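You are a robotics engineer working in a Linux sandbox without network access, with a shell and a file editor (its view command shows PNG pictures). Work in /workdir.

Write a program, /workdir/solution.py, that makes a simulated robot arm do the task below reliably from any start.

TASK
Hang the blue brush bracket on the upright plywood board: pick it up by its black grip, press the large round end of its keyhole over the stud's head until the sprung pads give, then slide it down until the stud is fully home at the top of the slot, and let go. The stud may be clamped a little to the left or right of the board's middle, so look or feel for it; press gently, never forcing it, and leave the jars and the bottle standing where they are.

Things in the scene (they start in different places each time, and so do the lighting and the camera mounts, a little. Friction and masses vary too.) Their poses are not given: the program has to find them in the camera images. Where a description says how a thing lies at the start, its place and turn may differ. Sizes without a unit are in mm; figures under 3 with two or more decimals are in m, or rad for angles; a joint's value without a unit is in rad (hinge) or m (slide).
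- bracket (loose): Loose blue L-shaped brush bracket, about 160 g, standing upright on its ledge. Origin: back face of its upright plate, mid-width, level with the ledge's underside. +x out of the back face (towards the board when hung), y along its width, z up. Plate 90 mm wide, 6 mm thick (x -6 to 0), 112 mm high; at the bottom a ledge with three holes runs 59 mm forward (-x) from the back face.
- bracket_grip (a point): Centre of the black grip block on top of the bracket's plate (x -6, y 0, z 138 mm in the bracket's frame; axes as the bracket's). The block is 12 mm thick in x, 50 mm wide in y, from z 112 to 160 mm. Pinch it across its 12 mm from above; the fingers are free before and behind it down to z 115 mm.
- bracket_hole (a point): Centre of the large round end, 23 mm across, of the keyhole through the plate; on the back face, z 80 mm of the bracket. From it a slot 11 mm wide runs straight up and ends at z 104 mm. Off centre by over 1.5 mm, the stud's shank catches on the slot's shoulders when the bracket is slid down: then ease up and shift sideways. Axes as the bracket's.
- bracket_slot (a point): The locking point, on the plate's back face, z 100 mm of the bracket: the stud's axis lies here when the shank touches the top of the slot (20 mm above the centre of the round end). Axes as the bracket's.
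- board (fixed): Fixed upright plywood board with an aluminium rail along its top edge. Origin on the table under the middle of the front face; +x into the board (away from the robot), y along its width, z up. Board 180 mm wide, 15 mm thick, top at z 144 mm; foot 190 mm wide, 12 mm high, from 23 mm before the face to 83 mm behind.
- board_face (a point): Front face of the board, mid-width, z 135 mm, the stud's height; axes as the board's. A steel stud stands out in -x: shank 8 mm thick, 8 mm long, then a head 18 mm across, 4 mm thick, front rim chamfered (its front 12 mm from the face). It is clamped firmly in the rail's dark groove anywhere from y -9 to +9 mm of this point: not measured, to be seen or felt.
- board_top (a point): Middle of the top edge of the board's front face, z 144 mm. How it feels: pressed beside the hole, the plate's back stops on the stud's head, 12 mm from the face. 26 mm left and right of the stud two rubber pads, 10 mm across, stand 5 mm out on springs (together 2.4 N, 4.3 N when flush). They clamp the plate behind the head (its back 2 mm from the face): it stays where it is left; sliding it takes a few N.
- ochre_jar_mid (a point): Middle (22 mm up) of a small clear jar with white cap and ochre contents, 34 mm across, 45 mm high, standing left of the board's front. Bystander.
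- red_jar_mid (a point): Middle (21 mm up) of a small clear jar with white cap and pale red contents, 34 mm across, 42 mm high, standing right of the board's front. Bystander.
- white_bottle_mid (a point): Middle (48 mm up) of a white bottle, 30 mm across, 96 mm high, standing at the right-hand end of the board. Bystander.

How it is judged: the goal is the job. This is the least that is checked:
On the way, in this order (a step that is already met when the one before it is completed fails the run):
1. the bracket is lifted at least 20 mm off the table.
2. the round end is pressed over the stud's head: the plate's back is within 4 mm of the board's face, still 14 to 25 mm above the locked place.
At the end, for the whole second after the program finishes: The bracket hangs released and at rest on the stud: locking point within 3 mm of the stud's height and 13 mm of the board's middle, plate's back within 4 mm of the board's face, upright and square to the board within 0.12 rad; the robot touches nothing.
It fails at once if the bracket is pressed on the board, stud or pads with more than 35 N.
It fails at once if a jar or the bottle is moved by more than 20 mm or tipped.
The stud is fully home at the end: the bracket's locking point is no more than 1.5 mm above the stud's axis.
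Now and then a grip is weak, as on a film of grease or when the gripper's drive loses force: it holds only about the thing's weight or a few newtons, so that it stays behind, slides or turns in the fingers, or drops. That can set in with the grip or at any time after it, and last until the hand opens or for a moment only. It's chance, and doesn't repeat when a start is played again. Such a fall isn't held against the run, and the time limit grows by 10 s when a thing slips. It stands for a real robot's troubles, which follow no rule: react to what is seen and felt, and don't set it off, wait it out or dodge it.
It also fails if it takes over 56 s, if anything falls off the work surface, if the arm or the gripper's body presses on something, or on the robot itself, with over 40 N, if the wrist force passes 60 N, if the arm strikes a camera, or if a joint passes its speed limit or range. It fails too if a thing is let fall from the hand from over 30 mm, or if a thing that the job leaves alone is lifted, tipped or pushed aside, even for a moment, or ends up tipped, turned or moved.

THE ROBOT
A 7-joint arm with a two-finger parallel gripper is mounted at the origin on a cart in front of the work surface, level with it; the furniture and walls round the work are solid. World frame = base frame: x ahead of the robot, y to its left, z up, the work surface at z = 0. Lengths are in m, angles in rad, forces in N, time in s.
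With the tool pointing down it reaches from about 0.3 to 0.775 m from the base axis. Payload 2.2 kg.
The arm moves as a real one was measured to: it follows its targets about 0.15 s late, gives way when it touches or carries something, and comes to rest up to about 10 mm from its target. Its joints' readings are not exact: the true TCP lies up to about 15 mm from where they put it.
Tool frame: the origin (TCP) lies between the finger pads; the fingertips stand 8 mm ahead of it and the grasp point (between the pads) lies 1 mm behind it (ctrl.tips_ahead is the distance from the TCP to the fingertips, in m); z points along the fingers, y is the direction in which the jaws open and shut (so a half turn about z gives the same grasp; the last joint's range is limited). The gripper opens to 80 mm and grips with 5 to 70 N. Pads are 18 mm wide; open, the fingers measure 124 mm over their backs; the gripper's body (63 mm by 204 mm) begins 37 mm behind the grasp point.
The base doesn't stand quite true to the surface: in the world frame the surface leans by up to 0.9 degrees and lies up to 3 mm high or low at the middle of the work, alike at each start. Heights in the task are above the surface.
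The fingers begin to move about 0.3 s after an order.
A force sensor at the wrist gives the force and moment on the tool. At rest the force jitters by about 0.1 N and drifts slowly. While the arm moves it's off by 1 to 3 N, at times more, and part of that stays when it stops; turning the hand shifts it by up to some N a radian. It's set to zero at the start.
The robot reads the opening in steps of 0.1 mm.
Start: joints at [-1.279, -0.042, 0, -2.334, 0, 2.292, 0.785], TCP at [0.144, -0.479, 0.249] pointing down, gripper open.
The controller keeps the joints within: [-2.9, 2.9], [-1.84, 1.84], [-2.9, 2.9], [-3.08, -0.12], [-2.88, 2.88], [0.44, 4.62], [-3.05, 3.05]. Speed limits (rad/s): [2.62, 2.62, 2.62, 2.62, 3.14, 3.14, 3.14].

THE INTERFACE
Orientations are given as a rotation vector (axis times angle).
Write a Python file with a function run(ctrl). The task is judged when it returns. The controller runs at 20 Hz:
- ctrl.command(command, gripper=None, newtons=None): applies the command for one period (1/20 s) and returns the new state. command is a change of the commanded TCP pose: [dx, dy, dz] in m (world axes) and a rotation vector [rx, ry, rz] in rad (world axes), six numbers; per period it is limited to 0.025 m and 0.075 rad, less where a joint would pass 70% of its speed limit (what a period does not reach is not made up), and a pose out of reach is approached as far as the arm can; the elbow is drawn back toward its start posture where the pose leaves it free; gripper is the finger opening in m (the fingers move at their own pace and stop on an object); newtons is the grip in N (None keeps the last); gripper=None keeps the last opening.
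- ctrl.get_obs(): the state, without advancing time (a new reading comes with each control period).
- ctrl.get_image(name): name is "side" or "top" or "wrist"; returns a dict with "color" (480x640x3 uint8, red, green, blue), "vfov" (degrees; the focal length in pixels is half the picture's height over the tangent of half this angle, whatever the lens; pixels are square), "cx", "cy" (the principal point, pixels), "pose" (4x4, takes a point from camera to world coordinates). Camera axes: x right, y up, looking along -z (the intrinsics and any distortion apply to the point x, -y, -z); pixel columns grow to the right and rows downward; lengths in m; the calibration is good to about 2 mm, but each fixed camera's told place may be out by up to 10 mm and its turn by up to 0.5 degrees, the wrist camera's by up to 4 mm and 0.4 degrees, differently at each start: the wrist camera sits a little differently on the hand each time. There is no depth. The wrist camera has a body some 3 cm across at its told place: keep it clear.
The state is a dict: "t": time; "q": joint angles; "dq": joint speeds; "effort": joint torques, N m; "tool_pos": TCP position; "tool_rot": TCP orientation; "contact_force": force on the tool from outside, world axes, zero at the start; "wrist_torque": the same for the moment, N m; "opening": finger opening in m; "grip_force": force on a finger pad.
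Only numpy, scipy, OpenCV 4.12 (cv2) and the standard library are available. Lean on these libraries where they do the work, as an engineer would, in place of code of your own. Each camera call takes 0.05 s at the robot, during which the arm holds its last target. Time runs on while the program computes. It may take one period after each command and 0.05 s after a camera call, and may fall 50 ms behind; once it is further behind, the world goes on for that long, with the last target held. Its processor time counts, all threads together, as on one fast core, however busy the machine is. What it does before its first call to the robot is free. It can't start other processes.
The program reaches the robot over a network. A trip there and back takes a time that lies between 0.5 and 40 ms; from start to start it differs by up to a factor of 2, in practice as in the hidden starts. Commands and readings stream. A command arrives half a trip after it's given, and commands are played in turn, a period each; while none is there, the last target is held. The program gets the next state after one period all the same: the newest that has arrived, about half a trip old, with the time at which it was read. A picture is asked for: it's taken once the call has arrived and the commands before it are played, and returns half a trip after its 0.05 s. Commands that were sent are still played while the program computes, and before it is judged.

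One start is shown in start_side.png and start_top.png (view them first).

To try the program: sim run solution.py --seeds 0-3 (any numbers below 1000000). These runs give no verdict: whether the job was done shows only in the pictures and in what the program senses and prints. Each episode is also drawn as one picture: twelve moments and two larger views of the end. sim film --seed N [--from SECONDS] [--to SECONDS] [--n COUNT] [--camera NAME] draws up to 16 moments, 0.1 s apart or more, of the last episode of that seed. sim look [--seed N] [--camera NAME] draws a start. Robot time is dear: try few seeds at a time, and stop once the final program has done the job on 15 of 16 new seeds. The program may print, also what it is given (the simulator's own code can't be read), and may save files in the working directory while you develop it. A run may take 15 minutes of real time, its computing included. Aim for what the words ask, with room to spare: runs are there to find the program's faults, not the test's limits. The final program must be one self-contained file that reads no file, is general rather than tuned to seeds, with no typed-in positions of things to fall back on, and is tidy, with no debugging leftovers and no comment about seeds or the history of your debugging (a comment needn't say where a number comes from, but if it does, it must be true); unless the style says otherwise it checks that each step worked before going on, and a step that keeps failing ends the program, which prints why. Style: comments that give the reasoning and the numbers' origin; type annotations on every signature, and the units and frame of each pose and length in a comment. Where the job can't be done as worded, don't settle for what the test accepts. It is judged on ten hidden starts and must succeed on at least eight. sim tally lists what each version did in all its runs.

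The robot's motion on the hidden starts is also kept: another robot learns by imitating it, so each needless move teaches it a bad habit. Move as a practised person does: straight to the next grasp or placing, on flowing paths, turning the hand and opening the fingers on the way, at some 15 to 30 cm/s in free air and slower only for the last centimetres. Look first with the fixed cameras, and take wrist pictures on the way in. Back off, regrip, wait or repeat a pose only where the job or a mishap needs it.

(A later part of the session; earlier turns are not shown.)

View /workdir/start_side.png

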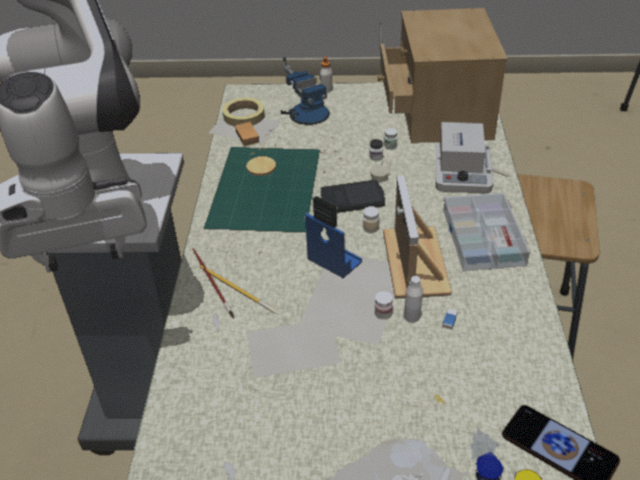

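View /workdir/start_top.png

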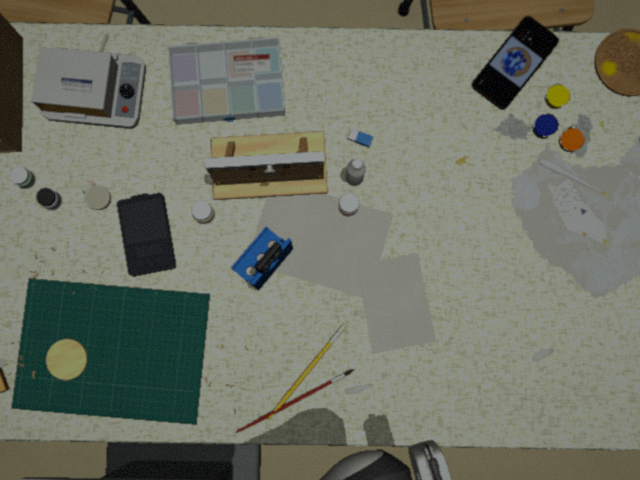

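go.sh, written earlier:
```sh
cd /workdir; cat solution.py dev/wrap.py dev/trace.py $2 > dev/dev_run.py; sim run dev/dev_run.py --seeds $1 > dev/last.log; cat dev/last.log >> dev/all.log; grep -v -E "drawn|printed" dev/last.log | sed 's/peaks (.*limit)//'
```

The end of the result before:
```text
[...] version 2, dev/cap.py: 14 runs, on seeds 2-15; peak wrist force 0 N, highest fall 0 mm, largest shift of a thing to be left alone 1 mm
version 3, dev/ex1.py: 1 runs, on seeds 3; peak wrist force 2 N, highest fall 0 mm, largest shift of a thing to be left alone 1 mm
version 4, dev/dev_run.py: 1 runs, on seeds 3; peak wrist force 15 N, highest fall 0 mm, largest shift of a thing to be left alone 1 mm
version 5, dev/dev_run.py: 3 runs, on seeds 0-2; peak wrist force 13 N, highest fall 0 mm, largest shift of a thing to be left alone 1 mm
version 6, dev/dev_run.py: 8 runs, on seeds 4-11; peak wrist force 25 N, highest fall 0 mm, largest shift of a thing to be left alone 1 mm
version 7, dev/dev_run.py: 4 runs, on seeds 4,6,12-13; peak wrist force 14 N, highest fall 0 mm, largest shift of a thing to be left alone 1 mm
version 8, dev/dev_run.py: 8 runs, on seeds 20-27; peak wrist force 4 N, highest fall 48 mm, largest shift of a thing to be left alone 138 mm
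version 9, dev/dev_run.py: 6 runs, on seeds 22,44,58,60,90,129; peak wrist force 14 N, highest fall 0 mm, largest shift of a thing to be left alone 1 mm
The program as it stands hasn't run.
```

```bash
cd /workdir && sed -n 270,545p solution.py
```

```bash
cd /workdir && sed -n 545,803p solution.py
```

```text

def hole_rims(view: View, to_camera: Array) -> tuple[Array, Array]:
    """Points (m, bracket frame) that bound the view down through the ledge's holes, and their picture normals."""
    eye = inv(to_camera)[:3, 3]
    radial = np.tile(RING, (len(LEDGE_HOLES), 1))
    points = np.repeat(LEDGE_HOLES, len(RING), 0) + radial * LEDGE_HOLE_RADIUS
    points[:, 2] = LEDGE_THICKNESS * (((eye - points) * radial).sum(1) > 0)  # upper rim near the eye, lower far from it
    pixels = view.pixels(apply(to_camera, points))
    along = view.pixels(apply(to_camera, points + np.cross(0.1 * MM * UP, radial))) - pixels
    normals = along[:, ::-1] * [1, -1] / norm(along, axis=1, keepdims=True)
    hit, _ = first_hit(BRACKET, eye, view.rays(pixels) @ to_camera[:3, :3], 0.0)
    keep = (hit == 0) & (eye[2] > 0.7 * norm(eye))
    return points[keep], normals[keep]


def outline(view: View, solids: list[Solid], frame: Array, stud_y: float) -> tuple[Array, Array, Array, Array, Array]:
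    """Sample the visible edges at which the material changes.

    Gives the points (m, the thing's frame), their pixels, their outward normals in the picture, the solid that each
    lies on and the material seen beyond it.
    """
    to_camera = view.from_world @ frame
    samples = []
    for index, solid in enumerate(solids):
        corners = solid.corners + [0, stud_y * solid.slides, 0]
        pixels = view.pixels(apply(to_camera, corners))
        ring = cv2.convexHull(pixels.astype(np.float32), returnPoints=False)[:, 0]
        ring = np.r_[ring, ring[0]]
        sides = np.diff(pixels[ring], axis=0)
        length = norm(sides, axis=1) + 1e-9
        start = np.r_[0, np.cumsum(length)]
        spacing = 2 if solid.slides else 4  # px; the stud is small and matters most
        at = np.linspace(0, start[-1], int(np.clip(start[-1] / spacing, 8, 160)) + 1)[1:]
        side = np.clip(np.searchsorted(start, at) - 1, 0, len(sides) - 1)
        share = ((at - start[side]) / length[side])[:, None]
        samples.append((corners[ring[side]] * (1 - share) + corners[ring[side + 1]] * share,
                        (sides / length[:, None])[side, ::-1] * [1, -1], np.full(len(at), index)))
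    points, normals, owner = map(np.concatenate, zip(*samples))

    # Rays just inside and outside each point tell whether it is seen, and against what.
    material = np.array([solid.material for solid in solids] + [OTHER])
    in_camera = apply(to_camera, points)
    probes = np.vstack([view.pixels(in_camera) + step * normals for step in (-0.3, 0.3, 2.5)])
    hit, depth = first_hit(solids, inv(to_camera)[:3, 3], view.rays(probes) @ to_camera[:3, :3], stud_y)
    inside, outside, further = hit.reshape(3, -1)
    keep = ((inside == owner) & (material[outside] != material[owner]) & (material[further] == material[outside])
            & (depth.reshape(3, -1)[1] > in_camera[:, 2] - 2 * MM))
    points, normals, owner, beyond = points[keep], normals[keep], owner[keep], material[outside[keep]]
    if solids is BRACKET:
        rims, rim_normals = hole_rims(view, to_camera)
        points, normals = np.vstack([points, rims]), np.vstack([normals, rim_normals])
        owner, beyond = np.pad(owner, (0, len(rims))), np.pad(beyond, (0, len(rims)), constant_values=OTHER)

    pixels = view.pixels(apply(to_camera, points))
    clipped = np.clip(pixels, 6, np.array(view.hidden.shape[::-1]) - 7)
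    keep = (clipped == pixels).all(1) & (view.hidden[clipped[:, 1].astype(int), clipped[:, 0].astype(int)] == 0)
    return points[keep], pixels[keep], normals[keep], owner[keep], beyond[keep]


def find_edges(view: View, pixels: Array, normals: Array, inner: Array, outer: Array, reach: int) -> tuple[Array, Array]:
    """Seek the change from material `inner` to `outer` within `reach` px along each normal: offsets (px), found."""
    offsets = np.arange(-reach - 4, reach + 5)
    grid = pixels[:, None] + offsets[None, :, None] * normals[:, None]
    along = (normals[:, ::-1] * [1, -1])[:, None]
    profile = np.mean([cv2.remap(view.rgb, (grid + step * along).astype(np.float32), None, cv2.INTER_LINEAR,
                                 borderMode=cv2.BORDER_REPLICATE) for step in (-1, 0, 1)], axis=0)

    def at(values: Array, shift: int) -> Array:
        """The values `shift` px outward of each candidate offset."""
        return values[:, 4 + shift:5 + shift + 2 * reach]

    # Each measure is scaled to fall by about 1 across a clear edge, and ratios keep shadows from passing as edges.
    wood = woodness(profile) / 0.1
    measure = np.select([case[:, None] for case in (inner == BLUE, inner == BLACK, inner == WOOD, outer == WOOD)],
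                        [np.clip(blueness(profile), -0.03, 0.14) / 0.11,
                         -np.log(np.clip(profile.max(2), 10, 90)) / 0.6, wood, -wood], -2.5 * wood)
    fall = (at(measure, -2) + at(measure, -1) - at(measure, 1) - at(measure, 2)) / 2
    bare = (inner == METAL) & (outer == OTHER)  # the rail and the table may differ in brightness alone
    brightness = np.log(profile[..., 2] + 10) / 0.3
    fall[bare] = np.maximum(fall, abs(at(brightness, -2) - at(brightness, 2)))[bare]

    # Blur mixes light, not grey values. Where the hue changes it marks the edge better than the shading does.
    light = (profile / 255) ** GAMMA
    colour = light - light.mean(2, keepdims=True) * np.where((inner == BLACK) | bare, 0.0, 0.9)[:, None, None]
    slope = norm(at(colour, -1) - at(colour, 1), axis=2) ** (0.5 / GAMMA)
    best = (np.clip(fall, 0, 1) * slope * np.exp(-0.5 * (offsets[4:-4] / (reach + 1)) ** 2)).argmax(1)

    # The inner colour's share, summed over the five pixels round the edge, places it to a fraction of a pixel.
    rows = np.arange(len(pixels))
    window = colour[rows[:, None], best[:, None] + np.arange(1, 8)]
    outside = window[:, 5:].mean(1, keepdims=True)
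    contrast = window[:, :2].mean(1, keepdims=True) - outside
    fine = ((window[:, 1:6] - outside) * contrast).sum((1, 2)) / ((contrast ** 2).sum((1, 2)) + 1e-12) - 2.5
    return best - reach + fine, (fall[rows, best] > 0.35) & (abs(fine) < 1.5)


@dataclass
class Fit:
    """A thing as one picture shows it."""

    pose: Array
    stud_y: float  # m, board frame
    support: float  # share of the outline found within 1 px: mostly over 0.7 for a true fit, under 0.4 for a false one
    stud_support: float  # the same for the stud and the pads alone


def fit(view: View, solids: list[Solid], guess: Array, spread: Vector, reaches: Sequence[int],
        stud_y: float = 0.0, stud_spread: float = 1e-6) -> Fit:
    """Fit a thing's outline to the picture, seeking edges within each of `reaches` (px) in turn.

    `spread` (m, rad; the thing's axes) and `stud_spread` (m) say how far the guesses may be out. Turns are taken about
    GRIP, where the fingers hold the bracket; on the board that point lies at the stud.
    """
    scale = np.r_[spread, stud_spread]
    slides, trust, material = map(np.array, zip(*[(solid.slides, solid.trust, solid.material) for solid in solids]))
    before, after = guess @ pose(GRIP), pose(-GRIP)

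    def placed(trial: Array) -> Array:
        """The pose for a trial correction (m, rad)."""
        return before @ pose(trial[:3], trial[3:6]) @ after

    def miss(trial: Array) -> Array:
        """Distance (px) of each outline point from its edge."""
        at = view.pixels(apply(view.from_world @ placed(trial), points + sideways * (trial[6] - state[6])))
        return ((at - pixels) * normals).sum(1) - offsets

    def residuals(scaled: Array) -> Array:
        """The misses under a robust loss, followed by the departure from the guess, which must stay quadratic."""
        error = miss(scaled * scale) / max(0.6, reach / 3)
        return np.r_[0.5 * trust[owner] * found * error / (1 + error ** 2) ** 0.35, scaled]

    state, good = np.zeros(7), np.zeros(0, bool)
    for reach in reaches:
        points, pixels, normals, owner, beyond = outline(view, solids, placed(state), stud_y + state[6])
        if len(points) < 20:
            return Fit(guess, stud_y, 0.0, 0.0)
        offsets, found = find_edges(view, pixels, normals, material[owner], beyond, reach)
        sideways = np.outer(slides[owner], [0, 1, 0])
        solved = scale * least_squares(residuals, state / scale, method="lm", xtol=1e-3, ftol=1e-3, max_nfev=60).x
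        state, good = solved, found & (abs(miss(solved)) < 1.0)
    return Fit(placed(state), stud_y + state[6], good.mean(), good[slides[owner]].sum() / max(slides[owner].sum(), 1))


def search(view: View, solids: list[Solid], attitudes: list[Array], size: float, spread: Vector, reach: int) -> Fit | None:
    """Find a thing some `size` m across, lying in about one of `attitudes`, anywhere within the arm's reach."""
    seen = view.likeness(solids[0].material)
    width = size * view.focal / view.pose[2, 3] / COARSE  # px of the shrunk map
    blobs = cv2.GaussianBlur(seen, (0, 0), width / 4) - cv2.GaussianBlur(seen, (0, 0), width / 2)
    # The infinite border rules out blobs that run off the picture, such as furniture.
    rows, columns = np.nonzero((blobs == maximum_filter(blobs, int(width), mode="constant", cval=np.inf)) & (blobs > 0.03))
    places = [view.on_level(np.array([columns[k], rows[k]]) * COARSE, 0.03) for k in np.argsort(-blobs[rows, columns])]
    places = [place for place in places if place[0] > 0 and 0.3 < norm(place[:2]) < 0.8][:2]
    middle = np.vstack([solid.corners for solid in solids[:2]]).mean(0)
    guesses = [moved(frame, (place - apply(frame, middle)) * [1, 1, 0]) for place in places for frame in attitudes]
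    matches = sorted((match(view, seen, solids, guess, int(0.35 * width * COARSE)) for guess in guesses),
                     key=lambda item: -item[0])
    rivals: list[Array] = []  # distinct poses that match about equally well; their edges decide between them
    for score, frame in matches:
        if score > max(0.5, matches[0][0] - 0.1) and all(norm(difference(frame, other)) > 0.25 for other in rivals):
            rivals.append(frame)
    fits = [fit(view, solids, frame, spread, (reach, reach // 2 + 1, 2)) for frame in rivals[:4]]
    return max(fits, key=lambda found: found.support, default=None)


def scan_for_stud(view: View, board: Array) -> float:
    """The stud's place along the rail (m, board frame), to 1 mm, by trying its whole range."""
    points, _, normals, owner, beyond = outline(view, BOARD, board, 0.0)
    keep = np.array([solid.slides for solid in BOARD])[owner]
    if not keep.any():
        return 0.0
    shifts = np.arange(-11, 12) * MM  # its 9 mm each way, and 2 mm for the error of the board's pose
    pixels = view.pixels(apply(view.from_world @ board, points[keep] + shifts[:, None, None] * [0, 1, 0]))
    telling = abs(((pixels[-1] - pixels[0]) * normals[keep]).sum(1))  # edges along the rail say nothing
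    inner = np.array([solid.material for solid in BOARD])[owner]
    normals, inner, beyond = (np.concatenate([values[keep]] * len(shifts)) for values in (normals, inner, beyond))
    _, found = find_edges(view, pixels.reshape(-1, 2), normals, inner, beyond, 1)
    return shifts[np.convolve(found.reshape(len(shifts), -1) @ telling, [1, 2, 1], "same").argmax()]


# -------------------------------------------------------------------------------------------------------------- arm

# Share of a target step that the arm makes in each of the following periods, rounded from a fit to recorded moves.
RESPONSE = np.array([0.0, 0.0, 0.15, 0.3, 0.3, 0.2, 0.05])
ALL_AXES, NO_AXES = np.eye(3), np.zeros((3, 3))


class Arm:
    """Moves the tool smoothly, and makes up for the offsets that joint friction and the load leave."""

    def __init__(self, ctrl: Any) -> None:
        self.ctrl = ctrl
        self.state = ctrl.get_obs()
        self.aim = self.tool  # where the tool should be
        self.trim = np.zeros(6)  # pose change that is added to the aim to get it there
        self.sent = deque([self.aim] * len(RESPONSE), maxlen=len(RESPONSE))  # targets, newest first
        self.velocity = np.zeros(6)  # twist of the aim (m/s, rad/s)
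        self.focus = np.eye(4)  # the point that is steered and turned about, as a pose in the tool frame
        self.forces = deque([self.force], maxlen=5)  # the last quarter second's readings
        self.fingers = (OPEN, WEAK)  # ordered opening (m) and force (N)

    @property
    def tool(self) -> Array:
        """The measured tool pose."""
        return pose(self.state["tool_pos"], self.state["tool_rot"])

    @property
    def force(self) -> Array:
        """The force on the tool (N, world axes)."""
        return np.array(self.state["contact_force"])

    def picture(self, camera: str) -> View:
        """Take a picture; the arm holds its last target for that period."""
        self.sent.appendleft(self.sent[0])
        return View(self.ctrl.get_image(camera))

    def step(self, velocity: Array, free: Array = ALL_AXES, free_turn: bool = True) -> None:
        """Move the aim at a twist (m/s, rad/s) for one period.

        The trim follows the gap between where the tool is and where its known lag would put it, so that the lag itself
        cannot make it hunt. It is learnt only along the axes that `free` projects on, so as not to push against a
        contact, and fades out in fast moves, where the gap is mostly inertia.
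        """
        self.velocity = velocity
        aim, here = moved(self.aim @ self.focus, velocity[:3] * DT, velocity[3:] * DT), self.tool @ self.focus
        self.aim = aim @ inv(self.focus)
        behind = np.array([difference(sent @ self.focus, here) for sent in self.sent])
        travel = (behind[0] - behind[-1]) / (len(behind) * DT)
        calm = 1 / (1 + (norm(travel[:3]) / 0.13) ** 4 + (norm(travel[3:]) / 0.4) ** 4)
        change = calm * (RESPONSE @ behind) - self.trim
        self.trim = np.r_[capped(self.trim[:3] + 0.25 * free @ change[:3], 15 * MM),
                          capped(self.trim[3:] + 0.12 * free_turn * change[3:], 0.05)]
        command = difference(moved(aim, self.trim[:3], self.trim[3:]) @ inv(self.focus), self.sent[0])
        shift, turn = capped(command[:3], 0.0249), capped(command[3:], 0.0749)  # the controller's limits
        self.sent.appendleft(moved(self.sent[0], shift, turn))
        self.state = self.ctrl.command(np.r_[shift, turn], *self.fingers)
        self.forces.append(self.force)

    def hold(self) -> None:
        """Keep the target for one period."""
        self.step(np.zeros(6), NO_AXES, False)

    def relax(self) -> None:
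        """Stop pushing: take the target back to where the tool is."""
        self.aim, self.trim = self.tool, np.zeros(6)
        self.hold()

    def pursuit(self, goal: Array, speed: float, spin: float = 0.0) -> Array:
        """The twist that heads for a tool pose at up to `speed` (m/s) and brakes in time.

        The sign of `spin` picks the way round for a turn of about half a circle.
        """
        gap = difference(goal @ self.focus, self.aim @ self.focus)
        if spin * gap[5] < 0 and abs(gap[5]) > 2.0:
            gap[3:] *= 1 - 2 * np.pi / norm(gap[3:])
        length = np.array([norm(gap[:3]), norm(gap[3:])]) + 1e-9
        # 1.35 rad/s is 90% of what the controller allows; braking is at 0.45 m/s^2 and 3 rad/s^2, with a soft end.
        rate = np.minimum.reduce([[speed, 1.35], np.sqrt(2 * np.array([0.45, 3.0]) * length), 8 * length])
        if length[1] > 0.3:  # pace the travel so that a long turn is made on the way
            rate[0] = min(rate[0], max(0.1, 1.4 * length[0] * rate[1] / length[1]))
        return gap * np.repeat(rate / length, 3)

    def steer(self, velocity: Array, free: Array = ALL_AXES) -> None:
        """One period towards a twist (m/s, rad/s), at no more than 0.9 m/s^2 and 5 rad/s^2, which rounds corners."""
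        change = velocity - self.velocity
        self.step(self.velocity + np.r_[capped(change[:3], 0.9 * DT), capped(change[3:], 5.0 * DT)], free)

    def toward(self, goal: Array, speed: float = 0.28, spin: float = 0.0) -> None:
        """One period towards a tool pose."""
        self.steer(self.pursuit(goal, speed, spin))

    def away(self, goal: Array) -> float:
        """How far (m) the aim is from a tool pose, counting 0.1 m for each rad."""
        return float(norm(difference(goal, self.aim) * np.repeat([1, 0.1], 3)))

    def glide(self, goal: Array, within: float, speed: float = 0.28, spin: float = 0.0) -> None:
        """Head for a tool pose until the aim is `within` (m) of it; the next move takes over the speed."""
```

```text
        """Head for a tool pose until the aim is `within` (m) of it; the next move takes over the speed."""
        while self.away(goal) > within:
            self.toward(goal, speed, spin)

    def periods(self, seconds: float, task: str) -> Iterator[None]:
        """Count off the periods of a step; running out of time is a mishap."""
        end = self.state["t"] + seconds
        while self.state["t"] < end:
            yield
        raise Mishap(f"could not {task} within {seconds:g} s")

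    def open(self, width: float = OPEN) -> None:
        """Open to `width` (m), and keep still until the fingers are 4 mm clear on each side."""
        clear = min(self.state["opening"] + 8 * MM, width - 2 * MM)
        self.fingers = (width, WEAK)
        for _ in self.periods(2, "open the fingers"):
            if self.state["opening"] > clear:
                return
            self.hold()

    def swing_to(self, yaw: float, place: Array) -> float | None:
        """The turn (rad) to a tool heading (rad, unwrapped) above `place` (m, world); None if joint 7 cannot."""
        joints = self.state["q"]
        # With the tool pointing down, its heading is 45 degrees + the arm's bearing - joint 7 (range 3.05 rad).
        if abs(np.pi / 4 + np.arctan2(place[1], place[0]) - yaw) > 2.75:
            return None
        estimate = np.pi / 4 + joints[0] + joints[2] - joints[6]
        return yaw - (estimate + wrap(yaw_of(self.tool) - estimate))


# -------------------------------------------------------------------------------------------------------------- job

class Job:
    """What is known of the scene, and the steps of the job."""

    def __init__(self, ctrl: Any) -> None:
        """Find the board and the bracket with the top camera."""
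        self.arm = Arm(ctrl)
        self.mount = inv(self.arm.tool) @ self.arm.picture("wrist").pose  # wrist camera pose, tool frame
        top = self.arm.picture("top")
        flat = [10 * MM, 10 * MM, 1e-4, 1e-4, 1e-4, 0.1]  # both stand level on the table
        board = search(top, BARE_BOARD, headings([np.eye(4)], range(-40, 41, 5)), 0.16, flat, 5)
        bracket = search(top, BRACKET, headings([np.eye(4)], range(0, 360, 10)), 0.08, flat, 5)
        # At 1.6 mm a pixel the board's edges run into each other, so even a true fit has little support.
        if board is None or board.support < 0.2 or bracket is None or bracket.support < 0.5:
            raise Stuck("the top camera does not show both the board and the bracket")
        self.board, self.stud_y = board.pose, scan_for_stud(top, board.pose)
        self.board_measured = False  # whether the wrist camera has seen the board
        self.bracket = bracket.pose  # where it was last seen out of the hand
        self.grasp = np.eye(4)  # planned tool pose, bracket frame
        self.held = np.eye(4)  # measured bracket pose, tool frame
        self.spin = 0.0  # sign of the turn from the grasp to the board
        self.offset = np.zeros(3)  # shift of the stud tried by feel (m, board frame)
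        self.tare = np.zeros(3)  # wrist force without contact (N, world axes)

    # ---- knowing where things are

    def stud(self) -> Array:
        """Pose of the stud's foot, with the board's axes."""
        return self.board @ pose(STUD + [0, self.stud_y, 0] + self.offset)

    def keyhole(self, bracket: Array | None = None) -> Array:
        """The round end's place (m, stud frame), by default that of the held bracket."""
        return apply(inv(self.stud()) @ (self.arm.tool @ self.held if bracket is None else bracket), HOLE)

    def hooked(self, bracket: Array) -> bool:
        """Whether the plate is behind the stud's head and slid far enough down to stay there unheld."""
        x, y, z = self.keyhole(bracket)
        return x > -5 * MM and abs(y) < 8 * MM and -26 * MM < z < -5 * MM

    def hanging(self, standoff: float) -> Array:
        """Tool pose that holds the round end on the stud's axis, `standoff` (m) before the face.

        The plate leans in by a third of a degree: were its bottom to touch first, the keyhole would stay short.
        """
        return self.stud() @ pose((-standoff, 0, 0), (0, 0.006, 0)) @ pose(-HOLE) @ inv(self.held)

    def felt(self) -> Array:
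        """The contact force (N, board axes)."""
        return (self.arm.force - self.tare) @ self.board[:3, :3]

    def holding(self) -> bool:
        """Whether the fingers are shut on the 12 mm block."""
        return self.arm.fingers[0] == 0 and 6 * MM < self.arm.state["opening"] < 25 * MM

    def feel_grip(self) -> None:
        """Raise a mishap unless the fingers still hold the block firmly."""
        if not self.holding():
            raise Mishap("the bracket is not in the fingers")
        if self.arm.state["grip_force"] < WEAK:
            raise Mishap("the grip has gone weak")

    def wrist_view(self) -> tuple[View, Array]:
        """A wrist picture with the fingers masked, and the tool pose at which it was taken."""
        view = self.arm.picture("wrist")
        tool = view.pose @ inv(self.mount)
        half = self.arm.state["opening"] / 2 / MM
        finger = np.vstack([box((-9, 9), (half, half + 12), (-10, 8)), box((-12, 12), (half, half + 28), (-45, -35))])
        for side in (-1, 1):
            view.hide(tool, finger * [1, side, 1] * MM, 14)  # 14 px: the mount's 4 mm of error, seen from 0.1 m
        return view, tool

    def fit_bracket(self, view: View, guess: Array, spread: Vector, reaches: Sequence[int]) -> Fit:
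        """Fit the bracket; against the board, the rail covers part of it."""
        if norm(self.keyhole(guess) * [1, 0.2, 0.2]) < 15 * MM:
            view.hide(self.board, RAIL.corners, 4)
        return fit(view, BRACKET, guess, spread, reaches)

    def see_bracket(self, roughly_known: bool) -> bool:
        """Measure the free bracket with the wrist camera; false if it is not where it should be."""
        view, _ = self.wrist_view()
        guess = recentre(view, BRACKET, self.bracket, 60) if roughly_known else self.bracket
        found = self.fit_bracket(view, guess, [8 * MM] * 3 + [0.02, 0.02, 0.04], (12, 5, 2))
        if found.support < 0.55:
            return False
        if not self.board_measured:  # the top camera's error is much the same for both
            self.board = moved(self.board, found.pose[:3, 3] - self.bracket[:3, 3])
        self.bracket = found.pose
        return True

    def see_held(self, view: View, tool: Array) -> bool:
        """Measure how the bracket sits in the hand; false if it has slipped too far to go on with."""
        expected = tool @ self.held
        found = self.fit_bracket(view, expected, [2 * MM, 4 * MM, 4 * MM, 0.03, 0.01, 0.01], (8, 3, 2))
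        if found.support < 0.65:  # it may have slid along the fingers, or turned between them
            wide = [3 * MM, 8 * MM, 8 * MM, 0.15, 0.08, 0.01]
            others = [self.fit_bracket(view, expected @ pose(slide * MM * UP), wide, (24, 10, 4, 2))
                      for slide in (-20, -8, 8)]
            found = max([found] + others, key=lambda other: other.support)
        if found.support < 0.5:
            return False
        self.held = inv(tool) @ found.pose
        slip = difference(self.held @ self.grasp, np.eye(4))  # tool axes; the pads have 27 mm to the block's top
        return abs(slip[2]) < 11 * MM and norm(slip[3:]) < 0.1

    def look_ahead(self, roughly_known: bool) -> bool:
        """Measure the held bracket and the stud in one wrist picture; false if the stud is not seen."""
        view, tool = self.wrist_view()
        if not self.see_held(view, tool):
            raise Mishap("the bracket has slipped in the fingers")
        for solid in BRACKET:
            view.hide(tool @ self.held, solid.corners, 5)
        if roughly_known:
            spread = [6 * MM] * 3 + [0.02] * 3
            guess = fit(view, BARE_BOARD, recentre(view, BARE_BOARD, self.board, 36), spread, (14, 7)).pose
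            found = fit(view, BOARD, guess, spread, (5, 3, 2), scan_for_stud(view, guess), 2 * MM)
        else:
            found = fit(view, BOARD, self.board, [4 * MM] * 3 + [0.01, 0.01, 0.02], (7, 4, 2), self.stud_y, 1 * MM)
        if found.support < 0.45 or found.stud_support < 0.45:
            return False
        self.board, self.stud_y, self.board_measured = found.pose, found.stud_y, True
        return True

    # ---- picking up

    def approach(self) -> None:
        """Swing in above the grip, measuring the bracket twice on the way."""
        arm = self.arm
        # Of the two grasps and the two ways round to the board, take what joint 7 allows with the least turning.
        turn = wrap(yaw_of(self.board) - yaw_of(self.bracket))
        options = []
        for side, swing in itertools.product((1, -1), (turn, turn - np.sign(turn) * 2 * np.pi)):
            grasp = pose(GRIP, side * np.pi / 2 * UP) @ pose(turn=(np.pi, 0, 0))
            first = arm.swing_to(yaw_of(self.board @ grasp) - swing, self.bracket[:3, 3])
            if first is not None:
                options.append((abs(first) + abs(swing), first, swing, grasp))
        _, spin, self.spin, self.grasp = min(options, key=lambda option: option[0])

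        arm.focus, arm.fingers = np.eye(4), (OPEN, WEAK)
        looks, misses = deque([0.11, 0.035]), 0  # m still to go when a picture is due
        for _ in arm.periods(6, "reach the bracket"):
            goal = self.bracket @ self.grasp
            gap = difference(goal, arm.tool)
            off = norm(gap[:2]) + 0.06 * abs(gap[5])
            if looks and off < looks[0]:
                if self.see_bracket(len(looks) == 2):
                    looks.popleft()
                elif (misses := misses + 1) > 8:
                    raise Mishap("the wrist camera does not see the bracket")
            if not looks and off < 10 * MM:
                return
            # A funnel: the fingertips keep 15 mm or more above the block until they are lined up with it.
            arm.toward(moved(goal, UP * (0.05 + min(0.04, 0.6 * off))), spin=spin)

    def close(self) -> None:
        """Come down over the grip and pinch it."""
        arm = self.arm
        goal = self.bracket @ self.grasp
        for _ in arm.periods(3, "close on the grip"):
            if norm(difference(goal, arm.tool)[:3]) < 22 * MM:  # the fingers need half a second to get there
                arm.fingers = (0.0, SQUEEZE)
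            if arm.fingers[0] == 0 and (arm.state["grip_force"] > SQUEEZE / 2 or arm.state["opening"] < 12.5 * MM):
                break
            arm.toward(goal, 0.15)
        self.tare = arm.force
        arm.relax()
        self.held = inv(arm.tool) @ self.bracket
        arm.focus = pose(apply(self.held, HOLE))

    def lift(self) -> None:
        """Rise straight up until the ledge will clear the 45 mm jars, and see that the bracket comes along."""
        arm, checked = self.arm, False
        goal = moved(arm.aim, UP * (self.bracket[2, 3] + 0.075 - (arm.aim @ self.held)[2, 3]))
        for _ in arm.periods(3, "lift the bracket"):
            self.feel_grip()
            height = (arm.tool @ self.held)[2, 3] - self.bracket[2, 3]
            if height > 10 * MM and not checked:
                checked = self.see_held(*self.wrist_view())
                if not checked:
                    raise Mishap("the bracket has not come up with the fingers")
            if height > 38 * MM:  # the arm's lag carries it up 25 mm more before it moves sideways
                return
            arm.toward(goal, 0.18)

    # ---- hanging

    def clear_the_board(self) -> None:
        """From beside or close before the board, first draw the bracket out to where it can turn."""
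        arm = self.arm
        x, y, _ = apply(inv(self.board), arm.aim[:3, 3])  # m, board frame
        # The ledge swings 70 mm round the grip; the bottle stands a little before the face at the right-hand end.
        if x < -0.095 or (x < 0 and abs(y) < 0.05 and abs(difference(self.hanging(0.0), arm.aim)[5]) < 0.7):
            return
        beside = max(y, 0.16) if y > 0 else min(y, -0.22)
        corners = [(x, beside), (-0.13, beside)] if x > 0 else [(-0.13, y)]
        for corner in corners:
            goal = arm.aim.copy()
            goal[:2, 3] = apply(self.board, [*corner, 0])[:2]
            goal[2, 3] = self.hanging(0.0)[2, 3] + 15 * MM
            while norm(difference(goal, arm.aim)[:2]) > 0.04:
                self.feel_grip()
                arm.toward(goal, 0.22)

    def carry(self) -> None:
        """Bring the round end onto the stud's axis, turning on the way, and find the stud."""
        arm, misses = self.arm, 0
        self.clear_the_board()
        for _ in arm.periods(7, "bring the bracket before the stud"):
            self.feel_grip()
            at = self.keyhole()
            off = norm(at[1:]) + 0.06 * abs(difference(self.hanging(0.0), arm.tool)[5])
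            if off < 22 * MM and at[0] > -0.11:
                if self.look_ahead(True):
                    return
                if (misses := misses + 1) > 8:
                    raise Mishap("the wrist camera does not see the stud")
            # A funnel: while out of line, keep back from the board and some 25 mm above the jars.
            goal = moved(self.hanging(0.05 + min(0.05, 0.9 * off)), UP * min(0.015, 0.15 * off))
            arm.toward(goal, 0.22, self.spin)

    def comply(self, velocity: Vector) -> None:
        """One period in contact at a velocity (m/s, board axes); the wrist yields in pitch, so that is taken back."""
        axes = self.board[:3, :3]
        pitch = difference(self.arm.tool @ self.held, self.board)[3:] @ axes[:, 1]
        twist = np.r_[axes @ velocity, -3.0 * max(pitch - 0.01, 0.0) * axes[:, 1]]
        self.arm.step(twist, np.outer(axes[:, 1], axes[:, 1]), False)

    def press_once(self) -> bool:
        """Advance along the stud's axis until something stops the plate; true if that is the board."""
```

```bash
cd /workdir && cat > dev/hook_weak.py <<'EOF'

_H={'t0':None,'done':False,'d':float(np.random.default_rng().uniform(*(0.2,5.0)))}
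def _HOOK(s,g,n):
    o=s.o
    if o is None or _H['done']: return g,n
    if _H['t0'] is None and o['grip_force']>25:_H['t0']=o['t'];print('INJECT weak after %.2f at %.2f'%(_H['d'],_H['d']+o['t']))
    if _H['t0'] is not None and o['t']>_H['t0']+_H['d']:
        if g>0:_H['done']=True;return g,n
        return g,5.
    return g,n
EOF
bash dev/go.sh 30-33 dev/hook_weak.py
```

```text
seed 30: ran (26.86 s, 0.86 s of it while the program computed)
  : {'wrist_N': 16.48, 'joint_speed': 0.42}
    REC r8c1a99
       1.72-1.72 see_bracket -> True bracket [ 527.1 -211.5    1.3] [-1.2  0.3 56. ] sup 0.74 0.00
       2.13-2.13 see_bracket -> True bracket [ 526.3 -213.8    3.2] [-1.3  0.9 56.4] sup 0.81 0.00
       2.40-3.55 close -> None 
    INJECT weak after 3.47 at 7.02
       5.01-5.01 look_ahead -> True stud [ 619.1 -221.6  141. ] y 5.2 sup 0.75 0.78 hole [-94.6  -5.8   4.8]
       5.47-5.47 look_ahead -> True stud [ 620.2 -220.5  140.9] y 5.3 sup 0.83 0.79 hole [-54.7   2.5   0.8]
       5.89-5.89 look_ahead -> True stud [ 618.9 -221.1  141.3] y 4.8 sup 0.92 0.82 hole [-27.8   0.4  -1.7]
       5.01-8.20 press_once -> True hole [19.9  0.4  1. ] F [-5.5 -0.7  1.1] rot [ 0.1  0.9 -0. ] grip 6
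       8.20-9.15 slide_once -> True hole [21.4  0.4 -7.8] F [-6.3 -0.3 13.9] rot [ 0.2  1.5 -0.1] grip 11
       9.20 held False moved [ 0. -0.  0.] [-0.  0.  0.] sup 0.05 0.00 grip 12
    Mishap at 9.2 s: the fingers slid on the grip before the stud was home.
       9.37 held False moved [ 0. -0.  0.] [-0.  0.  0.] sup 0.07 0.00 grip 6
       9.98-9.98 see_bracket -> False bracket [ 638.7 -224.5   54.2] [-1.8  0.9 -1.6] sup 0.13 0.00
       9.98-11.80 find_again -> None bracket [ 577.5 -243.2    7.7] [-4.3 13.6 -6.3] sup 0.66 0.00
    The bracket has fallen over: standing it up.
       11.80-16.07 stand_up -> None 
       16.07-16.97 find_again -> None bracket [ 554.  -248.1    6.4] [-1.3 -0.8 -5.8] sup 0.87 0.00
       17.48-17.48 see_bracket -> True bracket [ 553.5 -248.2    6. ] [-1.4 -0.8 -5.6] sup 0.86 0.00
       18.45-18.45 see_bracket -> True bracket [ 554.9 -249.     4.5] [-1.3 -0.5 -5.4] sup 0.91 0.00
       18.92-20.07 close -> None 
       20.98-20.98 look_ahead -> True stud [ 619.9 -225.9  140.4] y 5.1 sup 0.69 0.66 hole [-71.   -8.3  12.6]
       21.59-21.59 look_ahead -> True stud [ 621.6 -226.5  140. ] y 4.9 sup 0.90 0.84 hole [-54.    0.9   7. ]
       22.06-22.06 look_ahead -> True stud [ 621.  -226.6  140.9] y 5.0 sup 0.92 0.90 hole [-27.6  -1.3  -1.3]
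       20.98-23.47 press_once -> True hole [-0.3 -0.1 -0.2] F [-5.8 -0.   2.4] rot [0.2 1.1 0.2] grip 50
       23.47-24.37 slide_once -> True hole [ -1.    0.7 -19.8] F [-9.   1.1 13.1] rot [ 0.7  1.3 -0.4] grip 50
       23.47-24.42 slide -> None hole [ -1.3   0.6 -20.4] F [-10.    1.4  10.6] rot [ 0.8  1.6 -0.1] grip 50 sup 0.98 0.00
    Hung after 25.5 s; the locking point is seen -0.3 mm above the stud.
       24.42-25.48 release -> None sup 0.93 0.00
seed 31: ran (14.79 s)
  : {'wrist_N': 14.52, 'joint_speed': 0.42}
    REC r082a60
       1.32-1.32 see_bracket -> True bracket [ 415.6 -284.6    5.7] [   0.3   -1.8 -109.1] sup 0.86 0.00
       1.63-1.63 see_bracket -> True bracket [ 417.  -284.4    7. ] [   0.4   -1.8 -109. ] sup 0.88 0.00
    INJECT weak after 1.31 at 4.31
       1.90-3.05 close -> None 
    Mishap at 4.4 s: the grip has gone weak.
       4.67-6.58 put_down -> None 
       7.03-7.03 see_bracket -> True bracket [ 533.9 -328.1    7.7] [ -0.9  -1.6 -52.8] sup 0.97 0.00
       7.03-7.75 close -> None 
       8.10 held True moved [3.5 0.5 1.4] [-0.   0.4  0.2] sup 0.72 0.00 grip 49
       9.07-9.07 look_ahead -> True stud [ 630.9 -316.1  143.5] y 3.7 sup 0.90 0.82 hole [-95.  -11.1   6.5]
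       9.57-9.57 look_ahead -> True stud [ 630.7 -315.1  144.4] y 4.2 sup 0.90 0.91 hole [-50.2   2.3   0.7]
       9.94-9.94 look_ahead -> True stud [ 630.7 -315.1  144.5] y 4.2 sup 0.94 0.95 hole [-28.   -0.5  -1.5]
       9.07-11.36 press_once -> True hole [-0.1 -0.6 -0.2] F [-5.7  0.3  1.2] rot [-0.1  1.4  0.7] grip 50
       11.36-12.31 slide_once -> True hole [ -0.4  -1.2 -20.7] F [-9.9  1.2 11.7] rot [-0.3  0.9  0.3] grip 50
       11.36-12.36 slide -> None hole [ -0.6  -1.  -20.5] F [-10.    0.9  11.1] rot [-0.4  1.2  0.1] grip 50 sup 0.96 0.00
    Hung after 13.4 s; the locking point is seen +0.1 mm above the stud.
       12.36-13.42 release -> None sup 0.99 0.00
seed 32: ran (14.42 s, 0.07 s of it while the program computed)
  : {'wrist_N': 13.92, 'joint_speed': 0.41}
    REC rd2681b
       1.68-1.68 see_bracket -> True bracket [ 469.6 -193.8   -0.2] [-0.5  0.7 81.4] sup 0.60 0.00
       2.05-2.05 see_bracket -> True bracket [ 468.9 -197.4    3.5] [-0.4  1.6 81.7] sup 0.89 0.00
    INJECT weak after 2.52 at 5.94
       2.32-3.47 close -> None 
       3.82 held True moved [-0.9  0.4  3.2] [-0.2 -0.2 -0.3] sup 0.94 0.00 grip 50
       5.28-5.28 look_ahead -> True stud [ 605.7 -278.8  143.8] y 3.5 sup 0.51 0.47 hole [-95.5  -6.9   2.1]
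       5.74-5.74 look_ahead -> True stud [ 605.9 -278.   145. ] y 3.3 sup 0.70 0.84 hole [-54.4   2.3  -1.3]
    Mishap at 6.0 s: the grip has gone weak.
       6.05-7.02 put_down -> None 
       7.47-7.47 see_bracket -> True bracket [ 559.1 -276.     8.7] [-1.3 -0.6 -9.8] sup 0.92 0.00
       7.47-8.18 close -> None 
       8.70-8.70 look_ahead -> True stud [ 603.9 -277.1  146.4] y 3.3 sup 0.87 0.79 hole [-38.9  -5.3 -13. ]
       8.70-8.70 look_ahead -> True stud [ 603.7 -277.6  146.3] y 2.8 sup 0.85 0.77 hole [-38.8  -4.7 -13. ]
       9.57-9.57 look_ahead -> True stud [ 604.2 -278.5  145.4] y 2.5 sup 0.88 0.78 hole [-28.4   1.3   1.3]
       8.70-10.98 press_once -> True hole [-0.4  0.1  0. ] F [-5.8  0.3  1.7] rot [0.5 1.1 0.4] grip 50
       10.98-11.93 slide_once -> True hole [ -0.7  -0.4 -21.6] F [-10.7   1.2  10.2] rot [0.5 1.1 0.2] grip 50
       10.98-11.98 slide -> None hole [ -1.1  -0.3 -21.7] F [-10.    1.4  10.4] rot [0.6 1.3 0.1] grip 50 sup 0.98 0.00
    Hung after 13.1 s; the locking point is seen -0.2 mm above the stud.
       11.98-13.05 release -> None sup 0.80 0.00
seed 33: ran (14.87 s, 0.06 s of it while the program computed)
  : {'wrist_N': 13.19, 'joint_speed': 0.44}
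    REC r915160
       1.32-1.32 see_bracket -> True bracket [ 447.8 -334.3    3.7] [   1.3   -0.2 -167.9] sup 0.67 0.00
       1.73-1.73 see_bracket -> True bracket [ 448.1 -335.9    4.8] [   1.7   -0.3 -167.4] sup 0.87 0.00
    INJECT weak after 1.92 at 4.96
       1.99-3.09 close -> None 
    Mishap at 5.0 s: the grip has gone weak.
       5.35-6.76 put_down -> None 
       7.21-7.21 see_bracket -> True bracket [ 494.3 -304.5    6.1] [ -0.5  -1.5 -59.9] sup 0.97 0.00
       7.21-7.92 close -> None 
       9.22-9.22 look_ahead -> True stud [ 588.5 -310.7  141.7] y -3.0 sup 0.74 0.83 hole [-94.3 -10.6   7.3]
       9.68-9.68 look_ahead -> True stud [ 588.1 -310.6  142.6] y -4.1 sup 0.83 0.83 hole [-54.2   0.3   1.3]
       10.09-10.09 look_ahead -> True stud [ 587.6 -310.9  142.5] y -4.4 sup 0.88 0.87 hole [-26.5   1.4  -1.4]
       9.22-11.45 press_once -> True hole [-0.  -0.  -0.1] F [-5.9  0.4  1.8] rot [0.4 1.2 0.2] grip 50
       11.45-12.40 slide_once -> True hole [ -0.5  -0.8 -20.6] F [-8.3  0.1 13.4] rot [-0.   0.9  0.1] grip 50
       11.45-12.45 slide -> None hole [ -0.7  -0.7 -20.8] F [-9.1  0.8 11.7] rot [0.  1.1 0.1] grip 50 sup 1.00 0.00
    Hung after 13.5 s; the locking point is seen +0.2 mm above the stud.
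       12.45-13.51 release -> None sup 0.97 0.00
4 run
```

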